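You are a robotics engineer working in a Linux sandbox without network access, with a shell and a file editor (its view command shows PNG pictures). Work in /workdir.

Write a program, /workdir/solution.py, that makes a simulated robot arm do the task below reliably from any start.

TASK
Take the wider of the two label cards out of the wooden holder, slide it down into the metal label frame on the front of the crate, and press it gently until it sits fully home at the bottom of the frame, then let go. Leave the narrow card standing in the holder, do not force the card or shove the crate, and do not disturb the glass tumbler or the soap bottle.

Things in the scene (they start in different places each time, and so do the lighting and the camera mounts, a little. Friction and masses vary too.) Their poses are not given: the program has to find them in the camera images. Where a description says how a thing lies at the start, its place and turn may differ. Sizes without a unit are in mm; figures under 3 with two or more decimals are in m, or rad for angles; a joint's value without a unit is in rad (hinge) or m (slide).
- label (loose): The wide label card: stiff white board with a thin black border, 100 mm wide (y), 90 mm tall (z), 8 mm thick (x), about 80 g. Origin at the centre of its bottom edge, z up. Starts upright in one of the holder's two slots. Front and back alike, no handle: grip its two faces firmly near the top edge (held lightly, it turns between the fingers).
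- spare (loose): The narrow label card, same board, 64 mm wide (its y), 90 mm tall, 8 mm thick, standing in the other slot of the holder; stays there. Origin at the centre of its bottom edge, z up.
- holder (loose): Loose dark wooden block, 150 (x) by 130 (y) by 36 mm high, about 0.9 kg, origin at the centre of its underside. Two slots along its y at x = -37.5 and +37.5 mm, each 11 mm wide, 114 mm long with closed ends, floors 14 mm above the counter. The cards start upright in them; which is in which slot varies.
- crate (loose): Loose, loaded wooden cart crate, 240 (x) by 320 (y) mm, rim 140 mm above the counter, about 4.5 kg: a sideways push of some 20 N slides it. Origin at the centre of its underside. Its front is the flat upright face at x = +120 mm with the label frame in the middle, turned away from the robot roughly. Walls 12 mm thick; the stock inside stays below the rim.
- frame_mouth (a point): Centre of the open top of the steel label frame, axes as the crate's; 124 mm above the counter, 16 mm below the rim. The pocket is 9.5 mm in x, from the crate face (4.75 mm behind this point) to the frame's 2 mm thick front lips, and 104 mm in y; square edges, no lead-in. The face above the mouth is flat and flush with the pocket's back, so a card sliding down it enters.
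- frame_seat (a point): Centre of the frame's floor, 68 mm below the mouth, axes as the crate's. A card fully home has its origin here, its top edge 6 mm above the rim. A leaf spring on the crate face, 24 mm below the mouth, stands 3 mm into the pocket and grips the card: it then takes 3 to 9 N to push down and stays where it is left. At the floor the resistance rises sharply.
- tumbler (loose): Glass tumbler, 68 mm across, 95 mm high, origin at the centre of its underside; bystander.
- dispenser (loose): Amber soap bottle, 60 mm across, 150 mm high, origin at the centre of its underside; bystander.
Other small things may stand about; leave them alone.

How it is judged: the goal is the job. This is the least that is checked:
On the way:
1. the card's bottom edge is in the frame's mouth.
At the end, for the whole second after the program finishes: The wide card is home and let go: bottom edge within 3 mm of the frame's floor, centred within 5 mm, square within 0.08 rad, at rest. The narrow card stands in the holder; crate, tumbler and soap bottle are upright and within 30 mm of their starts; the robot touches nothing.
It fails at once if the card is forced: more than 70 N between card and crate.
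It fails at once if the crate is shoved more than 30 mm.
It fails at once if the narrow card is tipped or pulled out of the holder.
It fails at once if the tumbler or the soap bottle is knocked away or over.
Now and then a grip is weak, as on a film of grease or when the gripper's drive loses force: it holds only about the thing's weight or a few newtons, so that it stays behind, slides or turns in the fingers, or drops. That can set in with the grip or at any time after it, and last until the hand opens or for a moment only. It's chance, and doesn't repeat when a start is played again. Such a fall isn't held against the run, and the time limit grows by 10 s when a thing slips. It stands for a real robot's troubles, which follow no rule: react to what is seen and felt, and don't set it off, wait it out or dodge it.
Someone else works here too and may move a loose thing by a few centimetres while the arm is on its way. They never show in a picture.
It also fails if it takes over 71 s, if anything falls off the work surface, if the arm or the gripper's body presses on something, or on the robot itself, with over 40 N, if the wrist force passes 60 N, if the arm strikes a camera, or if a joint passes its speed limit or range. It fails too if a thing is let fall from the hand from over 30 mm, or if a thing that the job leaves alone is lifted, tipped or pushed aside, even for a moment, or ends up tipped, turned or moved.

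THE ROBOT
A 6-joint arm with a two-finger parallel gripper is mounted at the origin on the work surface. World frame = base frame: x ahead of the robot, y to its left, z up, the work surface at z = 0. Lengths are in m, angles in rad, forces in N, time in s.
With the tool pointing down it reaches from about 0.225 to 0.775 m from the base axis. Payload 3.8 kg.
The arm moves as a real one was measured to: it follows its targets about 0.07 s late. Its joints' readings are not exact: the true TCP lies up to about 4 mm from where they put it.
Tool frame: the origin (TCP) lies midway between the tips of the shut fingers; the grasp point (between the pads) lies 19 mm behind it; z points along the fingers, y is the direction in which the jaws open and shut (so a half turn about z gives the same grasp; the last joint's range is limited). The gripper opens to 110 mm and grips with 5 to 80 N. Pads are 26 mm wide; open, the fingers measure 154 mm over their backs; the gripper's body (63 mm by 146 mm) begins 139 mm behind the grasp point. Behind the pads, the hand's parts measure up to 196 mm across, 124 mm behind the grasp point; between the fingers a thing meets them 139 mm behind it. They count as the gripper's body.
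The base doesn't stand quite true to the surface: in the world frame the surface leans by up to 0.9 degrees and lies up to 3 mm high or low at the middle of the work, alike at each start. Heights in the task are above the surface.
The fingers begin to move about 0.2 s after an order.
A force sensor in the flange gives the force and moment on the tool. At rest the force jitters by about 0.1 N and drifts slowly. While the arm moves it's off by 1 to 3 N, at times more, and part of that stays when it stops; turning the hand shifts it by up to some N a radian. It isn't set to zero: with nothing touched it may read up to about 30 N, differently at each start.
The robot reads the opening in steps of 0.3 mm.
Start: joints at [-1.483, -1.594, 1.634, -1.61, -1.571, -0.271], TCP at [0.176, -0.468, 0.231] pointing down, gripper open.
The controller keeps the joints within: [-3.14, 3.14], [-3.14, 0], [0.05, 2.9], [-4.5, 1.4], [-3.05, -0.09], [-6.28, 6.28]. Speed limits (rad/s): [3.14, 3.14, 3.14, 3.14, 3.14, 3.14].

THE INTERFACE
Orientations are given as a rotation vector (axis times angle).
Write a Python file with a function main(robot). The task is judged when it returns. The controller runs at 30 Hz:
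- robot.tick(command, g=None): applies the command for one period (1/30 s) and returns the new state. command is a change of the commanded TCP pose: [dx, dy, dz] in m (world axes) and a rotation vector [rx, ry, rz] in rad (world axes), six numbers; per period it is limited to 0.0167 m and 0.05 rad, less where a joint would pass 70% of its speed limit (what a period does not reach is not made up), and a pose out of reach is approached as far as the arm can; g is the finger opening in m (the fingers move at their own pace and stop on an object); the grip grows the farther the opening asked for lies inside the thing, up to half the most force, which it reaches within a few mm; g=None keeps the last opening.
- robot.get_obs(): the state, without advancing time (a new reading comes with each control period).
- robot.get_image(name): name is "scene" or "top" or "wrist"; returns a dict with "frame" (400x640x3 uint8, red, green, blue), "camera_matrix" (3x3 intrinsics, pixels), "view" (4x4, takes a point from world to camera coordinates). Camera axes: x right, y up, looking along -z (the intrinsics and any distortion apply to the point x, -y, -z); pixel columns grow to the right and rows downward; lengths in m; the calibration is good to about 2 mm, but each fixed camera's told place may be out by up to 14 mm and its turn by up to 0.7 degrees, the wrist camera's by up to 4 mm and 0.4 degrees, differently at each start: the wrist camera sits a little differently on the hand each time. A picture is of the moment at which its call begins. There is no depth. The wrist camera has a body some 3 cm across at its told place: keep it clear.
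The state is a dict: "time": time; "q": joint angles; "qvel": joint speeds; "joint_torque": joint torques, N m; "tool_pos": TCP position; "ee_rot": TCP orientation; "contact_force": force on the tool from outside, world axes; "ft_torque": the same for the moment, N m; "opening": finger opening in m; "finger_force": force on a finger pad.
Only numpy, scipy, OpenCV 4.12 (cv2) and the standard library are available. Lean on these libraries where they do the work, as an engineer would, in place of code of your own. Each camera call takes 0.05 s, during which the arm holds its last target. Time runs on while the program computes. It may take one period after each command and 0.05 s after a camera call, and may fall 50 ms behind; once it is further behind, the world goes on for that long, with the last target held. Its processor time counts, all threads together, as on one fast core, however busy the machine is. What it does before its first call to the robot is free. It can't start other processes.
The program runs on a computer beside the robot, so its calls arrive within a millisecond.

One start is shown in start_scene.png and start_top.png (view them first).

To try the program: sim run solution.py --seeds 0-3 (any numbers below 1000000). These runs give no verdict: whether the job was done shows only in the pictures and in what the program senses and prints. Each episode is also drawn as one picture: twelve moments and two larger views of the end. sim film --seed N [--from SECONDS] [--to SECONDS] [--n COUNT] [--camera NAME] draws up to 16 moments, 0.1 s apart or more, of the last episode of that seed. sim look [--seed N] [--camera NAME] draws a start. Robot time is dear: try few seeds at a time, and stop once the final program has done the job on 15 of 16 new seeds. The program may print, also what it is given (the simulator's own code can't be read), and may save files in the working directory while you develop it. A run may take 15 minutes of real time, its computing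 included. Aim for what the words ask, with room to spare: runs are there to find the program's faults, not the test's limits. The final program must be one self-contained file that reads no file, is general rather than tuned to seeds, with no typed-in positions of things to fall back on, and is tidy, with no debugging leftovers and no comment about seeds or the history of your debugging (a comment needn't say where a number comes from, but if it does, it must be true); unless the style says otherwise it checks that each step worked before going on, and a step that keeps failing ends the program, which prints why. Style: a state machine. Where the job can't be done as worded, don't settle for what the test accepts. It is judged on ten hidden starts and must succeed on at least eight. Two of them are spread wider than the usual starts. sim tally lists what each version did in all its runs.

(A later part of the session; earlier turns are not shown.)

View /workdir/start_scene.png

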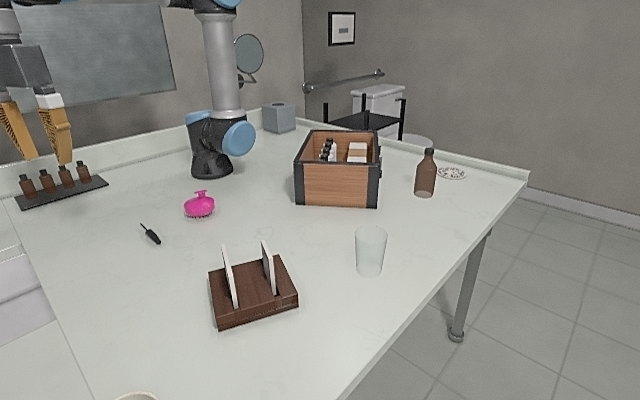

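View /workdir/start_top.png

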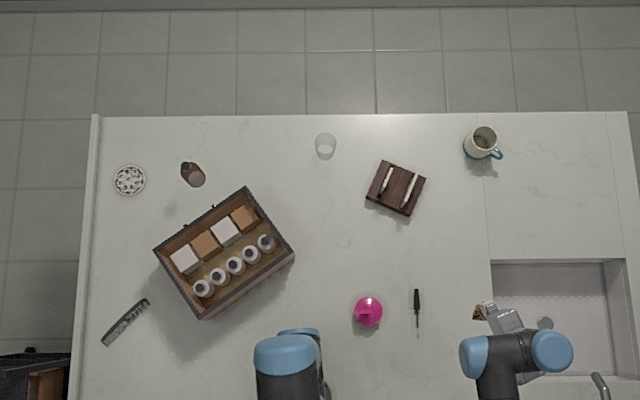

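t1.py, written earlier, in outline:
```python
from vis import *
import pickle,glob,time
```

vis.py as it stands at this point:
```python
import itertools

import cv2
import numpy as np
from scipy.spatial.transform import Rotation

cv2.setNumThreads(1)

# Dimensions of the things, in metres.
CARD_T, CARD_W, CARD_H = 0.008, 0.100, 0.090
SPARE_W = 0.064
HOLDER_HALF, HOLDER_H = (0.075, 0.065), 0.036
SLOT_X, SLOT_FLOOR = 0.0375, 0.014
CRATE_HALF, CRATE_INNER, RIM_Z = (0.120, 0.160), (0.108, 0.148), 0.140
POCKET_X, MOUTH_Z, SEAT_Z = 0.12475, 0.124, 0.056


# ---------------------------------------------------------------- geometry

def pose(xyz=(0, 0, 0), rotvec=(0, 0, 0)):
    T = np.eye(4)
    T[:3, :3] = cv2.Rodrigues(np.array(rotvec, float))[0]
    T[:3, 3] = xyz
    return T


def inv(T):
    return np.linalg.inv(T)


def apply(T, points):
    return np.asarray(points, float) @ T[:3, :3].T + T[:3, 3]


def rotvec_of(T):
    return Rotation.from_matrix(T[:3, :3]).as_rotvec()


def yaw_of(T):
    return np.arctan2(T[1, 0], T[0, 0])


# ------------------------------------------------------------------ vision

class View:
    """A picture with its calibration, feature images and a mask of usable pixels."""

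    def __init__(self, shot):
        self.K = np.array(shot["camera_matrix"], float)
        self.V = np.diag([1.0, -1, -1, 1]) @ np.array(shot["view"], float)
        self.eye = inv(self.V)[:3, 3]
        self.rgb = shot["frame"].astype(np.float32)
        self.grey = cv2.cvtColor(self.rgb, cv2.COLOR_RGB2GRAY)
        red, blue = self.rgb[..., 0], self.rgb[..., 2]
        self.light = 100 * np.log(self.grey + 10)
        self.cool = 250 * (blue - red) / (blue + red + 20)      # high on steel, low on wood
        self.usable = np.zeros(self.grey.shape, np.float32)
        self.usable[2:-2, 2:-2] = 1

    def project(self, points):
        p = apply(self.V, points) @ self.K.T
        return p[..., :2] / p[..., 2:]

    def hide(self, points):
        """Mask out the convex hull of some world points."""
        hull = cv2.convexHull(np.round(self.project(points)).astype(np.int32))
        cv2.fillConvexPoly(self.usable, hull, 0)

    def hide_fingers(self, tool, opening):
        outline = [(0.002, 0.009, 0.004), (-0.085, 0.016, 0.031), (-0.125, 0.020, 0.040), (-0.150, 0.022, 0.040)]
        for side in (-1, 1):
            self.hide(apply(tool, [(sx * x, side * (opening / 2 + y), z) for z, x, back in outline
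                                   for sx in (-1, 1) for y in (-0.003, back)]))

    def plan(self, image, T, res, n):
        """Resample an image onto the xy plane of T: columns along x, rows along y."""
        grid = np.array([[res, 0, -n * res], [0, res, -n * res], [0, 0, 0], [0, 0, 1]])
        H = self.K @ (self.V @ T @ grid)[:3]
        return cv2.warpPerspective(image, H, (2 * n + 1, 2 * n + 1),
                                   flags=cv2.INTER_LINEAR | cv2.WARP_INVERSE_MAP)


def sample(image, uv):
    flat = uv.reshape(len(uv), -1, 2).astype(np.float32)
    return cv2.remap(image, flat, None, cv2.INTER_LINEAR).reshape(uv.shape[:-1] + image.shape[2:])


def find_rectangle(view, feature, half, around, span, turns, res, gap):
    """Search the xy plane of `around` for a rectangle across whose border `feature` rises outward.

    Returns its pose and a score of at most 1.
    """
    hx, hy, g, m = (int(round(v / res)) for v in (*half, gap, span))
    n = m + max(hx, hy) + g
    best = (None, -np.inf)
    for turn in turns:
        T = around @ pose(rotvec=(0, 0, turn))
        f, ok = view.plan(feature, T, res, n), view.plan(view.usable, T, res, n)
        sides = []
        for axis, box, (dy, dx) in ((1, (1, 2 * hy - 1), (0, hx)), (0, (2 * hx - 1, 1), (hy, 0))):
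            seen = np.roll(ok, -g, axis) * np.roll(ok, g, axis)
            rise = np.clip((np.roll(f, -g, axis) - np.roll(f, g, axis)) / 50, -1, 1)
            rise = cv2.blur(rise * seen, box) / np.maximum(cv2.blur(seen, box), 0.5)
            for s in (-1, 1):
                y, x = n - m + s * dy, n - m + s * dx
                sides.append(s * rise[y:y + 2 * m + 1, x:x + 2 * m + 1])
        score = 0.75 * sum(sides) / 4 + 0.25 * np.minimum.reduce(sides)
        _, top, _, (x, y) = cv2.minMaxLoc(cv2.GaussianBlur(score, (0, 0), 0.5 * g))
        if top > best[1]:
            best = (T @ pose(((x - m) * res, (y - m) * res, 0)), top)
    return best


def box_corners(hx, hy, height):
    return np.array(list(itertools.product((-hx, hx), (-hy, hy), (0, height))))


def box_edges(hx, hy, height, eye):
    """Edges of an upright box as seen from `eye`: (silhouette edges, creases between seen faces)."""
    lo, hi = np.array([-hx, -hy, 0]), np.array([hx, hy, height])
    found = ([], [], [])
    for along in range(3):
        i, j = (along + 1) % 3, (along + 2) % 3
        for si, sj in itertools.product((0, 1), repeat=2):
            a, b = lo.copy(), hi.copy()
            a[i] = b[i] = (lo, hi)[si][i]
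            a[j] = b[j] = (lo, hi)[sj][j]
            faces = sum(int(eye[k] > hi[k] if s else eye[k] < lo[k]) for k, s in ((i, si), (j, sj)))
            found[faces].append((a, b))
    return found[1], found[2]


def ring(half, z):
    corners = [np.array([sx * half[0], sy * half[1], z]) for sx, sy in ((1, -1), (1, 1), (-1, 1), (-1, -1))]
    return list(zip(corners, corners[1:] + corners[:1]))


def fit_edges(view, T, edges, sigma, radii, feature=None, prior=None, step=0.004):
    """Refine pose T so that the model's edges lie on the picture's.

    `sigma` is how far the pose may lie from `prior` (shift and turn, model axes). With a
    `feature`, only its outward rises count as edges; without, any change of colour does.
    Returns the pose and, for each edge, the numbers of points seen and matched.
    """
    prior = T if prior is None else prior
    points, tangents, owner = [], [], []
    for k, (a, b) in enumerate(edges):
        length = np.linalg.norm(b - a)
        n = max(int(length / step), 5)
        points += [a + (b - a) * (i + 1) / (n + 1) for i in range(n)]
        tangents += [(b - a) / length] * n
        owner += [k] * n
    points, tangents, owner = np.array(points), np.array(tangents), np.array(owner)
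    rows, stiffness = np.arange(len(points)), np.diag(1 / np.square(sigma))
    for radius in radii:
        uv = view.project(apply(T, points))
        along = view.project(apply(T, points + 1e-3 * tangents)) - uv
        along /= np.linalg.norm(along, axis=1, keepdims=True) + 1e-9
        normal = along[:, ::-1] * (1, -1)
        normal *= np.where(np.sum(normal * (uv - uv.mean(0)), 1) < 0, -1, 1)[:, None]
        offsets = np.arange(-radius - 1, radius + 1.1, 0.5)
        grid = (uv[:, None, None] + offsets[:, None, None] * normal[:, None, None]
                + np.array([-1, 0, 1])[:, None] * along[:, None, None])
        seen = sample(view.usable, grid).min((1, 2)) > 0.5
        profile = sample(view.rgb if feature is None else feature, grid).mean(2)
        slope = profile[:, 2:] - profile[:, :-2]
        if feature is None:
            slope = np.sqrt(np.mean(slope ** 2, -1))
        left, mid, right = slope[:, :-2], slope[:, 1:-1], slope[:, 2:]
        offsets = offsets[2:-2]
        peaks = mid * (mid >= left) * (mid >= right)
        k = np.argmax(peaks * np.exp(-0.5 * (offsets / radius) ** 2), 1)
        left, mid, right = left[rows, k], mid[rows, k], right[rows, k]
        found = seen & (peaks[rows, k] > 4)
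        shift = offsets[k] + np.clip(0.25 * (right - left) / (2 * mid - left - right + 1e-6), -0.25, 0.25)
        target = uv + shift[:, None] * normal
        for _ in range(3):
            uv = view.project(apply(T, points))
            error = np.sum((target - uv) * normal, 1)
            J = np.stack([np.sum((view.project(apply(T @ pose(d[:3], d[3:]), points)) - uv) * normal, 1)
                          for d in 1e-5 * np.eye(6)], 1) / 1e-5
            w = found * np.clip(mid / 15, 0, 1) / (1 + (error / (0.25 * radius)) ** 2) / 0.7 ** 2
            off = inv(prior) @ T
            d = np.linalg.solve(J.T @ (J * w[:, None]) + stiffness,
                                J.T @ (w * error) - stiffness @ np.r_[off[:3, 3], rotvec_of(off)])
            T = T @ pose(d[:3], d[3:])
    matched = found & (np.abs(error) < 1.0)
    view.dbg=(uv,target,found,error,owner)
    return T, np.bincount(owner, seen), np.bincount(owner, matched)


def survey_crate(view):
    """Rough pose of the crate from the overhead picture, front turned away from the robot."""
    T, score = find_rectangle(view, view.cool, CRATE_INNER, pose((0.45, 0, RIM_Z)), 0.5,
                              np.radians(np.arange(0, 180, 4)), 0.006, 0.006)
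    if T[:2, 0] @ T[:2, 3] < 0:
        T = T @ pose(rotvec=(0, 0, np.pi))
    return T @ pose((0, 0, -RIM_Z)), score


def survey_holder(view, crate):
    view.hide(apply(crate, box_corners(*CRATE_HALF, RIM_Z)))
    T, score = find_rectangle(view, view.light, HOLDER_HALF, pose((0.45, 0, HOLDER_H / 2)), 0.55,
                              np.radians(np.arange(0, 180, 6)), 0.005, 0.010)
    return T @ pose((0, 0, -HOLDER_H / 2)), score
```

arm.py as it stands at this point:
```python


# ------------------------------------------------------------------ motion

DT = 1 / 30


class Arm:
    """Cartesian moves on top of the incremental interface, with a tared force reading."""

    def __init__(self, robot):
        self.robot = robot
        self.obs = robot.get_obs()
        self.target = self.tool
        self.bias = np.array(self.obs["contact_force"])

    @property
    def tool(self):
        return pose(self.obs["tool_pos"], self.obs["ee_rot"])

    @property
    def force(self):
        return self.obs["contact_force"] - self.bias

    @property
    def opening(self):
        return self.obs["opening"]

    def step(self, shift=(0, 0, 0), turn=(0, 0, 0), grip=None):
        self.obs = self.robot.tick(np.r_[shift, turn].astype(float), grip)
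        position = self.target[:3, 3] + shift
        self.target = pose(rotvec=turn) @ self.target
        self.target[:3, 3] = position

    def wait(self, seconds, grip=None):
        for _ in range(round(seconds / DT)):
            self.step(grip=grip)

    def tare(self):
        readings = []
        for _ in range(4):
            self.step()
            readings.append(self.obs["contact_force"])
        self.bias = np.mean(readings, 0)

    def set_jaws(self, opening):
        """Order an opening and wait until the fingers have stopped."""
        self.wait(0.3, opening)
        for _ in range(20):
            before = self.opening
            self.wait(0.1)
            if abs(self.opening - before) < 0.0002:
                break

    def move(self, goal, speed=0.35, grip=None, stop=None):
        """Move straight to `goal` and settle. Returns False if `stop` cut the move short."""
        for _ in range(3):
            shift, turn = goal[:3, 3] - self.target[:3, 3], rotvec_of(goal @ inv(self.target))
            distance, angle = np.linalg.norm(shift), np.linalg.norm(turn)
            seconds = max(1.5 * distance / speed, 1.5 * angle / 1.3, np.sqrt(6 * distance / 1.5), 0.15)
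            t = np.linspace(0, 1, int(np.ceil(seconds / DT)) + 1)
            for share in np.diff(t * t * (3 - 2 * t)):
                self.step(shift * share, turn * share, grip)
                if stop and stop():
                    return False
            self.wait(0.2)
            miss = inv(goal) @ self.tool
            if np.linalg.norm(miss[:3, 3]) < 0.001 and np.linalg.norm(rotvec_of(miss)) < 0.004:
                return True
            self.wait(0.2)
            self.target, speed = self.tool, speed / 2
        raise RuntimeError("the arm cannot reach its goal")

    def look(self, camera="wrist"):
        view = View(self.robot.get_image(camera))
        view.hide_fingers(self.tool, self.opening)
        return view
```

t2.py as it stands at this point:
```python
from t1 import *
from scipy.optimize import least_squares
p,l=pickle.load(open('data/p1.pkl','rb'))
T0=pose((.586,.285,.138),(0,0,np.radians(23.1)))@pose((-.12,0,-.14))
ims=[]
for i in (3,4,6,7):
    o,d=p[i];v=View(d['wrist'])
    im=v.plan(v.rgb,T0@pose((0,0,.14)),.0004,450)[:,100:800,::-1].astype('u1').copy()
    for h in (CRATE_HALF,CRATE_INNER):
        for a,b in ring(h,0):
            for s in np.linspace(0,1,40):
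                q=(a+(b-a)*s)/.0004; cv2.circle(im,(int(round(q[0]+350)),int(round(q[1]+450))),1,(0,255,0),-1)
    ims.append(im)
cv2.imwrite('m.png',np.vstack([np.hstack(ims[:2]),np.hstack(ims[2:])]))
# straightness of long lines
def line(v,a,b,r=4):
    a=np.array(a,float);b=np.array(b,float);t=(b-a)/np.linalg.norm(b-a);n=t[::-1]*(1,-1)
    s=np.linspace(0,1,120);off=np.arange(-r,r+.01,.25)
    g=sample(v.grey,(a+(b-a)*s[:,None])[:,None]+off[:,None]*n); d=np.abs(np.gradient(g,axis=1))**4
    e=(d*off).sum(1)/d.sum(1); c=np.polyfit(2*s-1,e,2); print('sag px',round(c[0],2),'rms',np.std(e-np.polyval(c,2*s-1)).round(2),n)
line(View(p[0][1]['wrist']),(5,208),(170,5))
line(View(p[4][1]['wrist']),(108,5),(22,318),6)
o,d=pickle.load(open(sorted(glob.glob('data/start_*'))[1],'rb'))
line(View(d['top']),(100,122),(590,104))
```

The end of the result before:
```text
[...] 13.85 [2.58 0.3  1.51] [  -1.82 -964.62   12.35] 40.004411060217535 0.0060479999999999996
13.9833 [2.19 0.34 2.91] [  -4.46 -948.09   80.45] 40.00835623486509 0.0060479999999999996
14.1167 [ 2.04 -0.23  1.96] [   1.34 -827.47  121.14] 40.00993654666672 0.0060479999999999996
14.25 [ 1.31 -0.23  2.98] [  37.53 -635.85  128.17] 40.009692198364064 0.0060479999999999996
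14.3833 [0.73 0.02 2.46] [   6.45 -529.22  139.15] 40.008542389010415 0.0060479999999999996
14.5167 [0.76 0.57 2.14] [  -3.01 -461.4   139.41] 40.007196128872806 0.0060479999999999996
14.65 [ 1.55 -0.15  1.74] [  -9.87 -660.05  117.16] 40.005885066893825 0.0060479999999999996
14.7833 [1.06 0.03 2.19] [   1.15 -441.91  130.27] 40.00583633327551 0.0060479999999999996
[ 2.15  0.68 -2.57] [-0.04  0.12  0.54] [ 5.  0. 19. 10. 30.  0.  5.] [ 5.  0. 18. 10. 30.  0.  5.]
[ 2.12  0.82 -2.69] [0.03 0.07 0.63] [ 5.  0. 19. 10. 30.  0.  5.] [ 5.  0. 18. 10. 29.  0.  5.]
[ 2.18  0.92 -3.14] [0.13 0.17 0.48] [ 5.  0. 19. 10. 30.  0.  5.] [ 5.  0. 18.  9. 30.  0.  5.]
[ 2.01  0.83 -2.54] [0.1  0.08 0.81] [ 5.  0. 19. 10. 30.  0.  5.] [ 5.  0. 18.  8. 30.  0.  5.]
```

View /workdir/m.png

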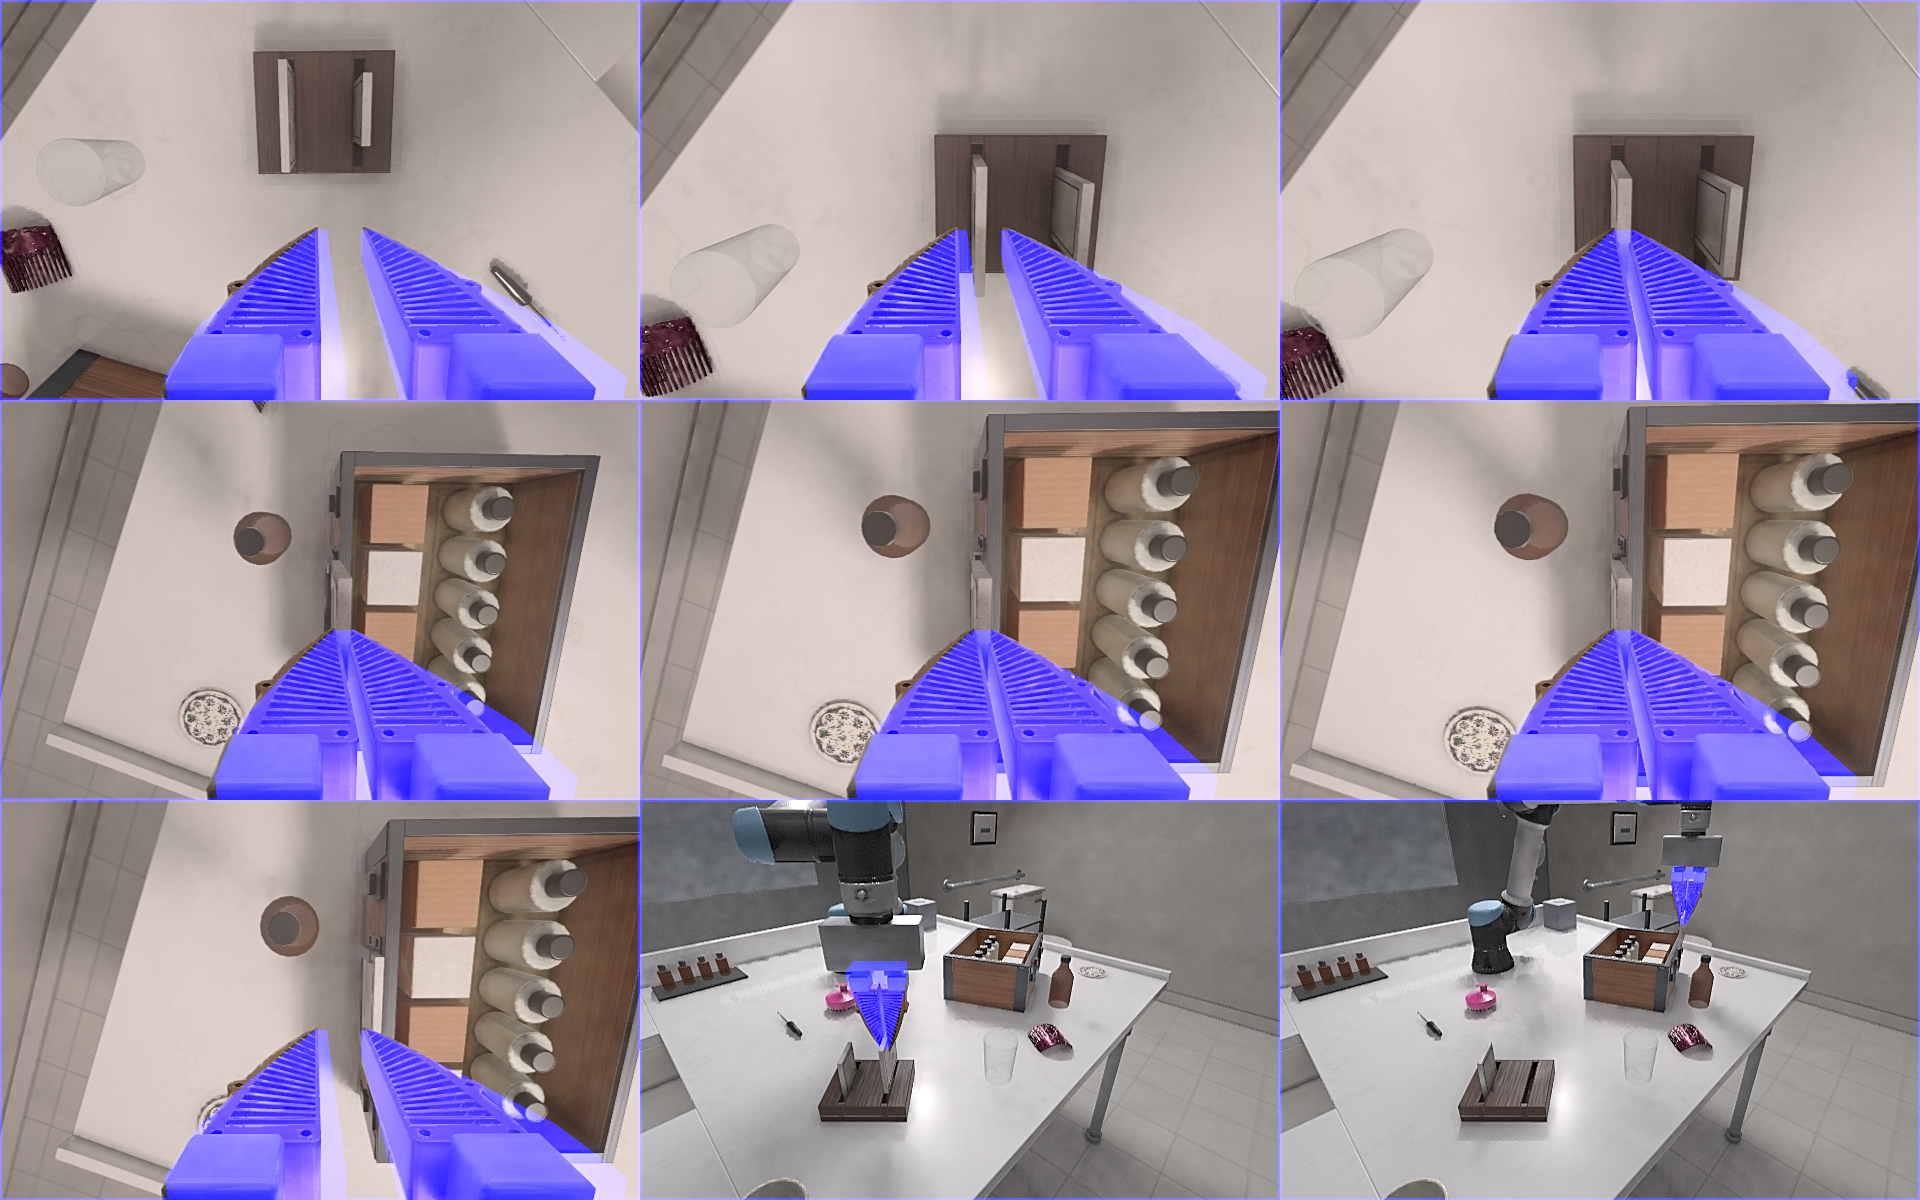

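```bash
cd /workdir; python3 - <<'E'
s=open('vis.py').read()
s=s[:s.index('def survey_crate')].replace("    view.dbg=(uv,target,found,error,owner)\n","")
s='''"""Move the wide label card from its holder into the crate's label frame.

The overhead camera finds the holder and the crate roughly; the wrist camera measures them, and
the card in the fingers, by fitting their edges. The card is laid against the crate's face and slid
down by feel until the fingers near the rim, then let go and pressed home with the shut fingertips.
"""
'''+s
s=s.replace('''POCKET_X, MOUTH_Z, SEAT_Z = 0.12475, 0.124, 0.056
''','''POCKET_X, MOUTH_Z, SEAT_Z = 0.12475, 0.124, 0.056

# How the job is done.
DT = 1 / 30
GRIP_DEPTH = 0.031          # fingertips below the card's top edge
JAW_CLEAR = 0.028           # opening that clears the card without nearing its neighbour
TRAVEL_Z = 0.27             # fingertip height at which a held card clears everything
FACE_FORCE = 2.0            # N, card against the crate's face
PRESS_FORCES = (14, 22, 30)                             # N, on successive tries
SIDE_TRIES = (0, 0.002, -0.002, 0.004, -0.004)          # along the mouth, on successive tries
MAX_SETBACKS = 5            # per state

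# Tool pointing down, its jaws moving along the x axis of the thing it works on.
HAND = np.array([[0, 1, 0, 0], [1, 0, 0, 0], [0, 0, -1, 0], [0, 0, 0, 1.0]])
''')
s=s.replace('''def yaw_of(T):
    return np.arctan2(T[1, 0], T[0, 0])
''','''def at_height(T, z):
    return pose((0, 0, z - T[2, 3])) @ T


def facing(T, direction):
    """T or T half turned about its z, whichever has its x nearer to `direction`."""
    return T if T[:3, 0] @ direction > 0 else T @ pose(rotvec=(0, 0, np.pi))


def close(A, B, distance, angle):
    D = inv(A) @ B
    return np.linalg.norm(D[:3, 3]) < distance and np.linalg.norm(rotvec_of(D)) < angle
''')
open('part1.py','w').write(s)
E
cat > part2.py <<'E'
def survey_crate(view):
    """Rough pose of the crate in the overhead picture, front away from the robot, or None."""
    T, score = find_rectangle(view, view.cool, CRATE_INNER, pose((0.45, 0, RIM_Z)), 0.55,
                              np.radians(np.arange(0, 180, 4)), 0.006, 0.006)
    return facing(T, T[:3, 3]) @ pose((0, 0, -RIM_Z)) if score > 0.18 else None


def find_holder(view, around, span, res):
    """Rough pose of the holder near `around`, or None."""
    size = int(0.045 * view.K[0, 0] / view.eye[2]) | 1
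    without_cards = cv2.morphologyEx(view.light, cv2.MORPH_OPEN, np.ones((size, size), np.uint8))
    lift = pose((0, 0, 0.8 * HOLDER_H))
    T, score = find_rectangle(view, (without_cards + view.light) / 2, HOLDER_HALF, around @ lift, span,
                              np.radians(np.arange(0, 180, 4)), res, 2 * res)
    return T @ inv(lift) if score > 0.25 else None


def fit_holder(view, T):
    """Holder's pose fitted from a close guess, or None if it is not there."""
    outline, _ = box_edges(*HOLDER_HALF, HOLDER_H, apply(inv(T), view.eye))
    T, seen, matched = fit_edges(view, T, outline, (0.02, 0.02, 0.004, 0.008, 0.008, 0.1), (8, 4, 2), view.grey)
    return T if matched.sum() > 0.6 * seen.sum() and np.sum(matched > 8) >= 3 else None


def find_wide_card(view, holder):
    """Pose of the wide card standing in the holder, from its bright top face, or None."""
    found = {}
    for slot, width in itertools.product((-1, 1), (CARD_W, SPARE_W)):
        top = holder @ pose((slot * SLOT_X, 0, SLOT_FLOOR + CARD_H))
        found[slot, width] = find_rectangle(view, -view.light, (CARD_T / 2, width / 2), top,
                                            0.064 - width / 2, [0], 0.001, 0.002)
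    slot = max((-1, 1), key=lambda k: found[k, CARD_W][1] + found[-k, SPARE_W][1])
    T, score = found[slot, CARD_W]
    dbg('cards', {k: round(x[1], 2) for k, x in found.items()})
    T, _, matched = fit_edges(view, T @ pose((0, 0, -CARD_H)), ring((CARD_T / 2, CARD_W / 2), CARD_H),
                              (0.005, 0.005, 0.0002, 0.001, 0.001, 0.02), (3, 2), -view.grey)
    dbg('card', inv(holder) @ T, matched)
    return T if score > 0.2 and matched.max() >= 20 else None


def fit_crate(view, T, sigma):
    """Crate's pose fitted to its rim from a close guess, or None if it is not there."""
    edges = ring(CRATE_HALF, RIM_Z) + ring(CRATE_INNER, RIM_Z)[:1]
    T, seen, matched = fit_edges(view, T, edges, sigma, (4, 2, 1.5))
    dbg('crate', T, seen, matched)
    return T if matched.sum() > 0.7 * seen.sum() and matched[1] + matched[3] >= 0.6 * (seen[1] + seen[3]) else None


def find_crate(view, around):
    """Crate's pose searched for near `around` in a wrist picture, or None."""
    T, _ = find_rectangle(view, view.cool, CRATE_INNER, around @ pose((0, 0, RIM_Z)), 0.08,
                          np.radians(np.arange(-20, 21, 2)), 0.002, 0.004)
    # The colour turns from steel to wood at the underside of the rim's cap.
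    T, _, _ = fit_edges(view, T @ pose((0, 0, -RIM_Z)), ring(CRATE_INNER, RIM_Z - 0.003),
                        (0.01, 0.01, 0.002, 0.0005, 0.0005, 0.05), (6, 3), view.cool)
    return fit_crate(view, T, (0.01, 0.01, 0.005, 0.005, 0.005, 0.05))


def fit_card(view, T, sigma):
    """Fit the card's end that sticks out of the fingers. Returns its pose and the matched share."""
    outline, creases = box_edges(CARD_T / 2, CARD_W / 2, CARD_H, apply(inv(T), view.eye))
    across = [(a, b) for a, b in creases if a[0] != b[0]]      # the other creases lie by the printed border
    T, seen, matched = fit_edges(view, T, outline + across, sigma, (7, 3, 2), step=0.003)
    return T, np.mean(matched[seen > 0] / seen[seen > 0]) if seen.any() else 0


def search_card(view, T, offsets):
    """Best of the poses T @ offset for the card's near end, by the contrast along its edges."""
    x, y = CARD_T / 2, -CARD_W / 2
    ends = np.array([[(-x, y, CARD_H), (x, y, CARD_H)], [(-x, y, 0), (x, y, 0)],
                     [(-x, y, CARD_H), (-x, y + 0.025, CARD_H)], [(x, y, CARD_H), (x, y + 0.025, CARD_H)],
                     [(-x, y, 0), (-x, y, CARD_H)], [(x, y, 0), (x, y + 0.025, 0)]])
    poses = T @ offsets
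    uv = view.project(np.einsum("nij,ekj->neki", poses[:, :3, :3], ends) + poses[:, None, None, :3, 3])
    along = uv[:, :, 1:] - uv[:, :, :1]
    uv = uv[:, :, :1] + along * np.linspace(0.1, 0.9, 6)[:, None]
    along /= np.linalg.norm(along, axis=-1, keepdims=True) + 1e-9
    gy, gx = (sample(g * view.usable[..., None], uv)
              for g in np.gradient(cv2.GaussianBlur(view.rgb, (0, 0), 1), axis=(0, 1)))
    normal = np.abs(gx * along[..., 1:] - gy * along[..., :1]).mean(-1)
    skew = np.abs(gx * along[..., :1] + gy * along[..., 1:]).mean(-1)
    return poses[np.argmax(np.sqrt(np.clip(normal - skew, 0, 12)).sum((1, 2)))]


def slip_offsets():
    """The ways the card may slide and turn between the pads."""
    pads = pose((0, 0, CARD_H - GRIP_DEPTH / 2))
    turns = np.array([pads @ pose(rotvec=(a, 0, 0)) @ inv(pads) for a in np.arange(-0.5, 0.51, 0.02)])
    shifts = np.array([pose((0, y, z)) for y in np.arange(-0.005, 0.0051, 0.001) for z in np.arange(-0.03, 0.043, 0.003)])
    return (turns[:, None] @ shifts).reshape(-1, 4, 4)


SLIPS = slip_offsets()
CENTRINGS = np.array([pose((x, y, 0)) for x in np.arange(-0.007, 0.0071, 0.0005) for y in np.arange(-0.004, 0.0041, 0.0005)])


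# ------------------------------------------------------------------ motion

class Setback(Exception):
    """A step did not work; `state` is where to carry on, or None to give up."""

    def __init__(self, reason, state=None):
        super().__init__(reason)
        self.state = state


class Arm:
    """Cartesian moves on top of the incremental interface, with tared force readings."""

    def __init__(self, robot):
        self.robot = robot
        self.obs = robot.get_obs()
        self.target = self.tool
        self.bias = self.wrench

    @property
    def tool(self):
        return pose(self.obs["tool_pos"], self.obs["ee_rot"])

    @property
    def wrench(self):
        return np.array([self.obs["contact_force"], self.obs["ft_torque"]])

    @property
    def opening(self):
        return self.obs["opening"]

    def empty(self):
        return self.opening < 0.3 * CARD_T

    def bumped(self):
        return np.linalg.norm((self.wrench - self.bias)[0]) > 8

    def step(self, shift=(0, 0, 0), turn=(0, 0, 0), jaws=None):
        self.obs = self.robot.tick(np.r_[shift, turn].astype(float), jaws)
        position = self.target[:3, 3] + shift
        self.target = pose(rotvec=turn) @ self.target
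        self.target[:3, 3] = position

    def wait(self, seconds, jaws=None):
        for _ in range(round(seconds / DT)):
            self.step(jaws=jaws)

    def tare(self):
        readings = []
        for _ in range(4):
            self.step()
            readings.append(self.wrench)
        self.bias = np.mean(readings, 0)

    def set_jaws(self, opening):
        """Order an opening and wait until the fingers have stopped."""
        self.wait(0.3, opening)
        for _ in range(20):
            before = self.opening
            self.wait(0.1)
            if abs(self.opening - before) < 0.0002:
                break

    def move(self, goal, speed=0.4, jaws=None, stop=None):
        """Move straight to `goal` and settle. Returns False if `stop()` cut the move short."""
        for _ in range(3):
            shift, turn = goal[:3, 3] - self.target[:3, 3], rotvec_of(goal @ inv(self.target))
            distance, angle = np.linalg.norm(shift), np.linalg.norm(turn)
            seconds = max(1.5 * distance / speed, 1.2 * angle, 2 * np.sqrt(distance), np.sqrt(angle), 0.1)
            t = np.linspace(0, 1, int(np.ceil(seconds / DT)) + 1)
            for share in np.diff(t * t * (3 - 2 * t)):
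                self.step(shift * share, turn * share, jaws)
                if stop and stop():
                    return False
            self.wait(0.2)
            if stop and stop():
                return False
            if close(goal, self.tool, 0.002, 0.008):
                return True
            self.wait(0.2)
            self.target, speed = self.tool, speed / 2       # the controller dropped part of the move
        raise Setback("the arm cannot reach its goal")

    def rise(self, z, speed=0.3):
        if self.target[2, 3] < z:
            self.move(at_height(self.target, z), speed)

    def feel(self, thing):
        """Force and moment on the tool in the axes of `thing`."""
        return (self.wrench - self.bias) @ thing[:3, :3]

    def slide_down(self, thing, z, speed, limit, lean=0.0):
        """Lower the fingertips to height z of `thing`, yielding sideways and in turn.

        Keeps a force of `lean` along the thing's x. Returns False if the resistance passes `limit`.
        """
        axes = thing[:3, :3]
        while (left := (inv(thing) @ self.target)[2, 3] - z) > 1e-5:
            force, moment = self.feel(thing)
            if force[2] > limit:
                return False
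            give = np.clip(2.5e-5 * (force[:2] - (lean, 0)), -2e-4, 2e-4)
            turn = np.clip(0.003 * moment[2], -4e-4, 4e-4)
            self.step(axes @ (*give, -min(speed * DT, left)), axes @ (0, 0, turn))
        return True

    def look(self, camera="wrist"):
        view = View(self.robot.get_image(camera))
        view.hide_fingers(self.tool, self.opening)
        return view


# ----------------------------------------------------------- state machine

class Job:
    """Each state is a method that returns the next state or raises a Setback."""

    def __init__(self, robot):
        self.arm = Arm(robot)
        self.crate = self.holder = self.card = None     # poses in the world
        self.slot = None            # the wide card's slot, in the holder's axes
        self.grip = None            # the tool in the held card's axes
        self.press_from = None      # the tool on the released card's top edge, in the crate's axes
        self.misses = self.presses = 0

    # --- checks shared by the states

    def held_card(self):
        return self.arm.tool @ inv(self.grip)

    def height(self):
        """Height of the fingertips in the crate's axes."""
        return (inv(self.crate) @ self.arm.tool)[2, 3]

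    def check_holder(self):
        seen = fit_holder(self.arm.look(), self.holder)
        dbg('holder check', None if seen is None else inv(self.holder) @ seen)
        if seen is None or not close(at_height(seen, 0), at_height(self.holder, 0), 0.003, 0.04):
            raise Setback("the holder has moved", self.find_card)

    def check_crate(self, view, state):
        seen = fit_crate(view, self.crate, (0.01, 0.01, 0.0005, 0.001, 0.001, 0.02))
        if seen is None or not close(seen, self.crate, 0.003, 0.015):
            raise Setback("the crate has moved", state)
        return seen

    def check_held(self):
        if self.arm.empty():
            raise Setback("the card has slipped out of the fingers", self.find_card)

    def track_card(self):
        """Measure the card in the fingers anew. Returns the picture, with the card masked out."""
        self.check_held()
        view, before = self.arm.look(), self.held_card()
        in_plane = (0.0002, 0.003, 0.005, 0.03, 0.001, 0.001)
        card, match = fit_card(view, before, in_plane)
        dbg('track', inv(before) @ card, match)
        if match < 0.6 or not close(card, before, 0.004, 0.015):
            slipped, slipped_match = fit_card(view, search_card(view, before, SLIPS), in_plane)
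            dbg('slipped', inv(before) @ slipped, slipped_match)
            self.grip = inv(slipped if slipped_match > match else card) @ self.arm.tool
        view.hide(apply(self.held_card(), box_corners(CARD_T / 2 + 0.001, CARD_W / 2 + 0.001, CARD_H)))
        return view

    def check_grip(self):
        """Make sure the card still sits in the fingers in a way that lets it go in."""
        depth = CARD_H - self.grip[2, 3]
        if not 0.008 < depth < 0.045 or abs(self.grip[1, 2]) > 0.1:
            raise Setback("the card has shifted in the fingers", self.put_back)

    # --- states

    def survey(self):
        view = self.arm.look("top")
        self.crate = survey_crate(view)
        if self.crate is None:
            raise Setback("no crate in the overhead picture", self.survey)
        view.hide(apply(self.crate, box_corners(*CRATE_HALF, RIM_Z)))
        self.holder = find_holder(view, pose((0.45, 0, 0)), 0.6, 0.005)
        if self.holder is None:
            raise Setback("no holder in the overhead picture", self.survey)
        return self.find_card

    def view_holder(self, look, state):
        """Centre the wrist camera over the holder and measure it. Returns the picture."""
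        for _ in range(3):
            guess = facing(self.holder, self.crate[:3, 0])
            self.arm.move(guess @ pose((-0.02, 0.06, 0.23)) @ HAND)
            view = look()
            rough = find_holder(view, guess, 0.09, 0.0025)
            fitted = None if rough is None else fit_holder(view, facing(rough, guess[:3, 0]))
            dbg('holder', fitted)
            if fitted is not None and close(fitted, guess, 0.035, 0.25):
                self.holder = fitted
                return view
            if rough is not None:
                self.holder = rough
        raise Setback("the wrist camera does not find the holder", state)

    def find_card(self):
        self.arm.step(jaws=JAW_CLEAR)
        self.arm.rise(0.2)
        view = self.view_holder(self.arm.look, self.find_card)
        self.card = find_wide_card(view, self.holder)
        if self.card is None:
            raise Setback("the wide card is not standing in the holder", self.find_card)
        self.slot = pose((np.sign((inv(self.holder) @ self.card)[0, 3]) * SLOT_X, 0, SLOT_FLOOR))
        return self.grasp

    def grasp(self):
        arm = self.arm
        self.grip = pose((0, 0, CARD_H - GRIP_DEPTH)) @ HAND
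        arm.move(self.card @ pose((0, 0, CARD_H + 0.02)) @ HAND)
        self.check_holder()
        arm.tare()
        if not arm.move(self.card @ self.grip, 0.08, stop=arm.bumped):
            raise Setback("the fingers met something on the way to the card", self.find_card)
        self.check_holder()
        arm.set_jaws(0)
        if arm.empty() or arm.opening > 1.5 * CARD_T:
            raise Setback("the fingers did not close on the card", self.find_card)
        return self.lift

    def lift(self):
        """Draw the card nearly out of its slot, see that it came along, and measure the grip."""
        arm = self.arm
        in_place = (0.004, 0.003, 0.0003, 0.005, 0.003, 0.001)
        arm.move(pose((0, 0, 0.017)) @ arm.target, 0.1)
        self.check_held()
        view = arm.look()
        card, match = fit_card(view, search_card(view, self.held_card(), CENTRINGS), in_place)
        free, _ = fit_card(view, card, (0.004, 0.003, 0.01, 0.03, 0.003, 0.001))
        dbg('lift', inv(self.held_card()) @ card, match, inv(card) @ free)
        if match < 0.6 or not close(free, card, 0.007, 0.03):
            arm.move(self.card @ self.grip, 0.05, stop=arm.bumped)
            arm.set_jaws(JAW_CLEAR)
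            raise Setback("the card did not come up squarely with the fingers", self.find_card)
        self.grip = inv(card) @ arm.tool
        return self.find_frame

    def find_frame(self):
        arm = self.arm
        arm.rise(TRAVEL_Z - 0.03)
        self.check_held()
        arm.move(self.crate @ pose((POCKET_X - 0.01, -0.04, TRAVEL_Z)) @ HAND, stop=arm.empty)
        crate = find_crate(self.track_card(), self.crate)
        if crate is None:
            raise Setback("the wrist camera does not find the crate", self.find_frame)
        self.crate = crate
        self.check_grip()
        return self.touch_face

    def touch_face(self):
        """Lay the card's bottom edge against the strip of face between rim and mouth."""
        arm = self.arm

        def before_face(z):
            return self.crate @ pose((POCKET_X + 0.004, SIDE_TRIES[self.misses % len(SIDE_TRIES)], z)) @ self.grip

        arm.move(before_face(RIM_Z + 0.022))
        self.crate = self.check_crate(self.track_card(), self.find_frame)
        self.check_grip()
        arm.tare()
        if not arm.move(before_face(MOUTH_Z + 0.008), 0.06, stop=arm.bumped):
            raise Setback("the card met something above the mouth", self.find_frame)
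        arm.tare()
        for _ in range(55):
            arm.step(self.crate[:3, 0] * -0.0002)
            if arm.feel(self.crate)[0, 0] > 0.8 * FACE_FORCE:
                dbg('face', inv(self.crate) @ self.held_card(), arm.feel(self.crate).ravel())
                return self.insert
        raise Setback("the card did not meet the crate's face", self.find_frame)

    def insert(self):
        """Slide the card down the face into the frame until the fingers near the rim."""
        arm = self.arm
        hang = self.height() - (inv(self.crate) @ self.held_card())[2, 3]
        if not arm.slide_down(self.crate, MOUTH_Z - 0.008 + hang, 0.012, 6, FACE_FORCE):
            dbg('caught', inv(self.crate) @ self.held_card(), arm.feel(self.crate).ravel())
            self.misses += 1
            arm.move(pose(self.crate[:3, :3] @ (0.001, 0, 0.012)) @ arm.target, 0.05)
            raise Setback("the card caught on the frame's mouth", self.touch_face)
        dbg('entered', inv(self.crate) @ self.held_card(), arm.feel(self.crate).ravel())
        arm.slide_down(self.crate, RIM_Z + 0.006, 0.025, 18)
        arm.wait(0.15)
        dbg('inserted', inv(self.crate) @ self.held_card(), arm.feel(self.crate).ravel())
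        return self.release

    def release(self):
        arm = self.arm
        if not arm.empty():
            self.track_card()
            if (inv(self.crate) @ self.held_card())[2, 3] > MOUTH_Z - 0.01:
                self.misses += 1
                raise Setback("the card has not gone into the frame", self.find_frame)
        top = (inv(self.crate) @ self.held_card())[2, 3] + CARD_H
        self.press_from = pose(((inv(self.crate) @ arm.tool)[0, 3], 0, top)) @ HAND
        arm.set_jaws(JAW_CLEAR)
        return self.press

    def press(self):
        """Push the card's top edge down with the shut fingertips until the resistance rises."""
        arm = self.arm
        arm.move(self.crate @ at_height(self.press_from, MOUTH_Z + CARD_H + 0.008))
        crate = find_crate(arm.look(), self.crate)
        if crate is not None and not close(crate, self.crate, 0.003, 0.03):
            self.crate = crate
            raise Setback("the crate has moved", self.press)
        arm.set_jaws(0)
        arm.tare()
        arm.move(self.crate @ pose((0, 0, 0.008)) @ self.press_from, 0.08, stop=arm.bumped)
        limit, home = PRESS_FORCES[min(self.presses, len(PRESS_FORCES) - 1)], SEAT_Z + CARD_H
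        self.presses += 1
        if arm.slide_down(self.crate, home + 0.006, 0.025, limit) and arm.slide_down(self.crate, home - 0.012, 0.007, limit):
            raise Setback("the fingertips met no card to press", self.press)
        dbg('pressed', self.height(), arm.feel(self.crate).ravel())
        return self.verify

    def touch_height(self, x):
        """Height at which the fingertips touch down lightly at the crate's x, or None."""
        arm, start = self.arm, self.height()
        above = at_height(self.press_from, start + 0.003)
        arm.move(self.crate @ above)
        above[0, 3] = x
        arm.move(self.crate @ above)
        arm.tare()
        return None if arm.slide_down(self.crate, start - 0.011, 0.009, 2.5) else self.height()

    def verify(self):
        """Feel how far the card's top edge stands above the rim, then withdraw and look."""
        top = self.touch_height(self.press_from[0, 3])
        rim = self.touch_height(self.press_from[0, 3] - 0.014)
        self.arm.move(pose((0, 0, 0.09)) @ self.arm.target)
        dbg('heights', top, rim)
        if top is None or rim is None or top - rim > SEAT_Z + CARD_H - RIM_Z + 0.0015:
            raise Setback("the card is not fully home", self.press)
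        view = self.arm.look()
        seat = self.crate @ pose((POCKET_X, 0, SEAT_Z))
        card, seen, matched = fit_edges(view, seat, ring((CARD_T / 2, CARD_W / 2), CARD_H),
                                        (0.002, 0.003, 0.0005, 0.001, 0.001, 0.01), (3, 2))
        dbg('final', inv(seat) @ card, seen, matched)
        if top - rim < 0.003 or matched.sum() < 0.5 * seen.sum():
            raise Setback("the card is not in the frame")
        print(f"done: the card is home, its top edge {1000 * (top - rim):.1f} mm above the rim")
        return None


def main(robot):
    job = Job(robot)
    state, setbacks = job.survey, collections.Counter()
    while state is not None:
        try:
            dbg('==', round(job.arm.obs['time'], 1), state.__name__, round(job.arm.opening, 4), round(job.arm.obs['finger_force']))
            state = state()
        except Setback as setback:
            setbacks[state] += 1
            if setback.state is None or setbacks[state] > MAX_SETBACKS:
                print(f"giving up in {state.__name__}: {setback}")
                return
            print(f"{state.__name__}: {setback}; on to {setback.state.__name__}")
            state = setback.state
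E
python3 - <<'E'
s=open('/workdir/part2.py').read()
s=s.replace('''    def touch_face(self):''','''    def put_back(self):
        """Stand the card in its slot again, so that it can be gripped afresh."""
        arm = self.arm
        arm.rise(TRAVEL_Z)
        arm.move(at_height(self.holder @ self.slot @ HAND, TRAVEL_Z), stop=arm.empty)
        self.view_holder(self.track_card, self.put_back)
        slot = self.holder @ self.slot
        arm.move(slot @ pose((0, 0, 0.15)) @ HAND)
        self.track_card()
        arm.move(slot @ pose((0, 0, HOLDER_H)) @ self.grip, 0.1)
        arm.tare()
        arm.slide_down(slot, self.grip[2, 3] - 0.008, 0.025, 5)
        if (inv(slot) @ self.held_card())[2, 3] > 0.012:
            raise Setback("the card caught on the holder", self.put_back)
        arm.set_jaws(JAW_CLEAR)
        return self.find_card

    def touch_face(self):''')
open('/workdir/part2.py','w').write(s)
E
sed -i 's/^import itertools/import collections\nimport itertools/' part1.py
cat part1.py part2.py > src.py
cat >> wrap.py <<'E'
def dbg(*a):
    print(*[(str(x[:3,3]*1e3)+str(np.degrees(rotvec_of(x))) if getattr(x,'shape',0)==(4,4) else round(x,4) if isinstance(x,float) else x) for x in a])
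E
cat > build.sh <<'E'
cd /workdir; grep -v '^ *dbg(' src.py > solution.py; cat src.py wrap.py > dev.py
E
sh build.sh
cat > t5.py <<'E'
from t1 import draw,pickle,glob,time
from dev import *
o,d=pickle.load(open(sorted(glob.glob('data/start_*'))[1],'rb'))
out=[]
for i,f in enumerate(open('looks.txt')):
    im=cv2.imread(f.strip()); v=View(dict(d['top'],frame=im[...,::-1]))
    C=survey_crate(v);v.hide(apply(C, box_corners(*CRATE_HALF, RIM_Z)));H=find_holder(v, pose((0.45, 0, 0)), 0.6, 0.005)
    draw(im,v,C,ring(CRATE_HALF,RIM_Z));draw(im,v,C,ring(CRATE_HALF,RIM_Z)[:1],(0,0,255));draw(im,v,H,ring(HOLDER_HALF,HOLDER_H)[::2])
    out.append(im[80:340,100:500])
cv2.imwrite('m.png',np.vstack([np.hstack(out[i:i+4]) for i in range(0,24,4)]))
E
python3 t5.py; sim run dev.py --seeds 13,20
```

View /workdir/m.png

```text
seed 13: ran (24.82 s, 0.12 s of it while the program computed)
  peaks (forces smoothed over 0.04 s; joint_speed as a share of its limit): {'wrist_N': 14.52, 'joint_speed': 0.38}
  printed:
    LOG data/run_88410317.pkl
    == 0.0 survey 0.1105 0
    == 0.0 find_card 0.1105 0
    holder [ 475.64 -229.23    3.85][-0.01  0.17  1.28]
    cards {(-1, 0.1): 0.9, (-1, 0.064): 0.53, (1, 0.1): 0.23, (1, 0.064): 0.94}
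    card [-36.32   4.46  14.  ][0.   0.   0.03] [25.  5. 25.  5.]
    == 2.0 grasp 0.0279 0
    holder check [ 0.96  1.64 -1.71][0.39 0.   0.06]
    holder check [ 1.49  1.97 -1.81][ 0.06 -0.18 -0.08]
    == 4.9 lift 0.006 40
    lift [-2.7   0.99 -0.04][-0.18  0.29  0.  ] 0.7789 [-0.57  0.31 -6.15][-0.49 -0.03  0.  ]
    == 5.4 find_frame 0.006 40
    track [-0.07 -0.11 -2.17][-0.11  0.01  0.01] 1.0
    crate [479.8   49.14   5.03][-0.55  0.16 -9.1 ] [24.  0. 77. 60. 22.] [21.  0. 77. 60. 21.]
    == 7.7 touch_face 0.006 40
    track [-0.02 -0.1   3.59][-0.12 -0.01 -0.  ] 0.6406
    crate [480.08  49.69   5.04][-0.59  0.18 -8.96] [27.  3. 58. 56. 28.] [18.  3. 58. 54. 25.]
    face [123.22  -0.01 131.96][-0.   -0.01 -0.  ] [ 1.7   0.09 -0.5  -0.   -0.55 -0.03]
    == 10.7 insert 0.006 40
    entered [123.25   0.1  116.97][ 0.   -0.05 -0.08] [ 2.41 -0.45  0.26  0.01 -0.86  0.  ]
    inserted [124.55   0.24  87.21][ 0.   -0.05 -0.12] [ 1.14 -0.02  3.11  0.01 -0.4   0.01]
    == 13.3 release 0.006 40
    track [-0.    0.71 -0.53][ 0.62  0.01 -0.  ] 0.8161
    == 14.0 press 0.0279 0
    crate [478.78  49.49   4.04][-0.62  0.6  -9.05] [63.  9. 58. 57. 70.] [29.  9. 58. 50. 67.]
    pressed 0.1412 [-3.02 -0.52 14.8  -0.23  0.95  0.  ]
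    == 19.5 verify 0.0003 7
    heights 0.1419 0.136
    final [ 0.25 -1.27 -0.03][ 0.    0.   -0.21] [20.  0. 18.  5.] [20.  0. 18.  5.]
    done: the card is home, its top edge 5.9 mm above the rim
seed 20: ran (9.6 s, 0.18 s of it while the program computed)
  peaks (forces smoothed over 0.04 s; joint_speed as a share of its limit): {'wrist_N': 0.7, 'joint_speed': 0.45}
  printed:
    LOG data/run_88410279.pkl
    == 0.0 survey 0.1105 0
    == 0.0 find_card 0.1105 0
    holder None
    holder None
    holder None
    find_card: the wrist camera does not find the holder; on to find_card
    == 2.8 find_card 0.0279 0
    holder None
    holder None
    holder None
    find_card: the wrist camera does not find the holder; on to find_card
    == 3.9 find_card 0.0279 0
    holder None
    holder None
    holder None
    find_card: the wrist camera does not find the holder; on to find_card
    == 5.0 find_card 0.0279 0
    holder None
    holder None
    holder None
    find_card: the wrist camera does not find the holder; on to find_card
    == 6.1 find_card 0.0279 0
    holder None
    holder None
    holder None
    find_card: the wrist camera does not find the holder; on to find_card
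    == 7.2 find_card 0.0279 0
    holder None
    holder None
    holder None
    giving up in find_card: the wrist camera does not find the holder
seed 13 drawn, picture: /workdir/pics/film_6_13.png
seed 20 drawn, picture: /workdir/pics/film_6_20.png
2 run
```

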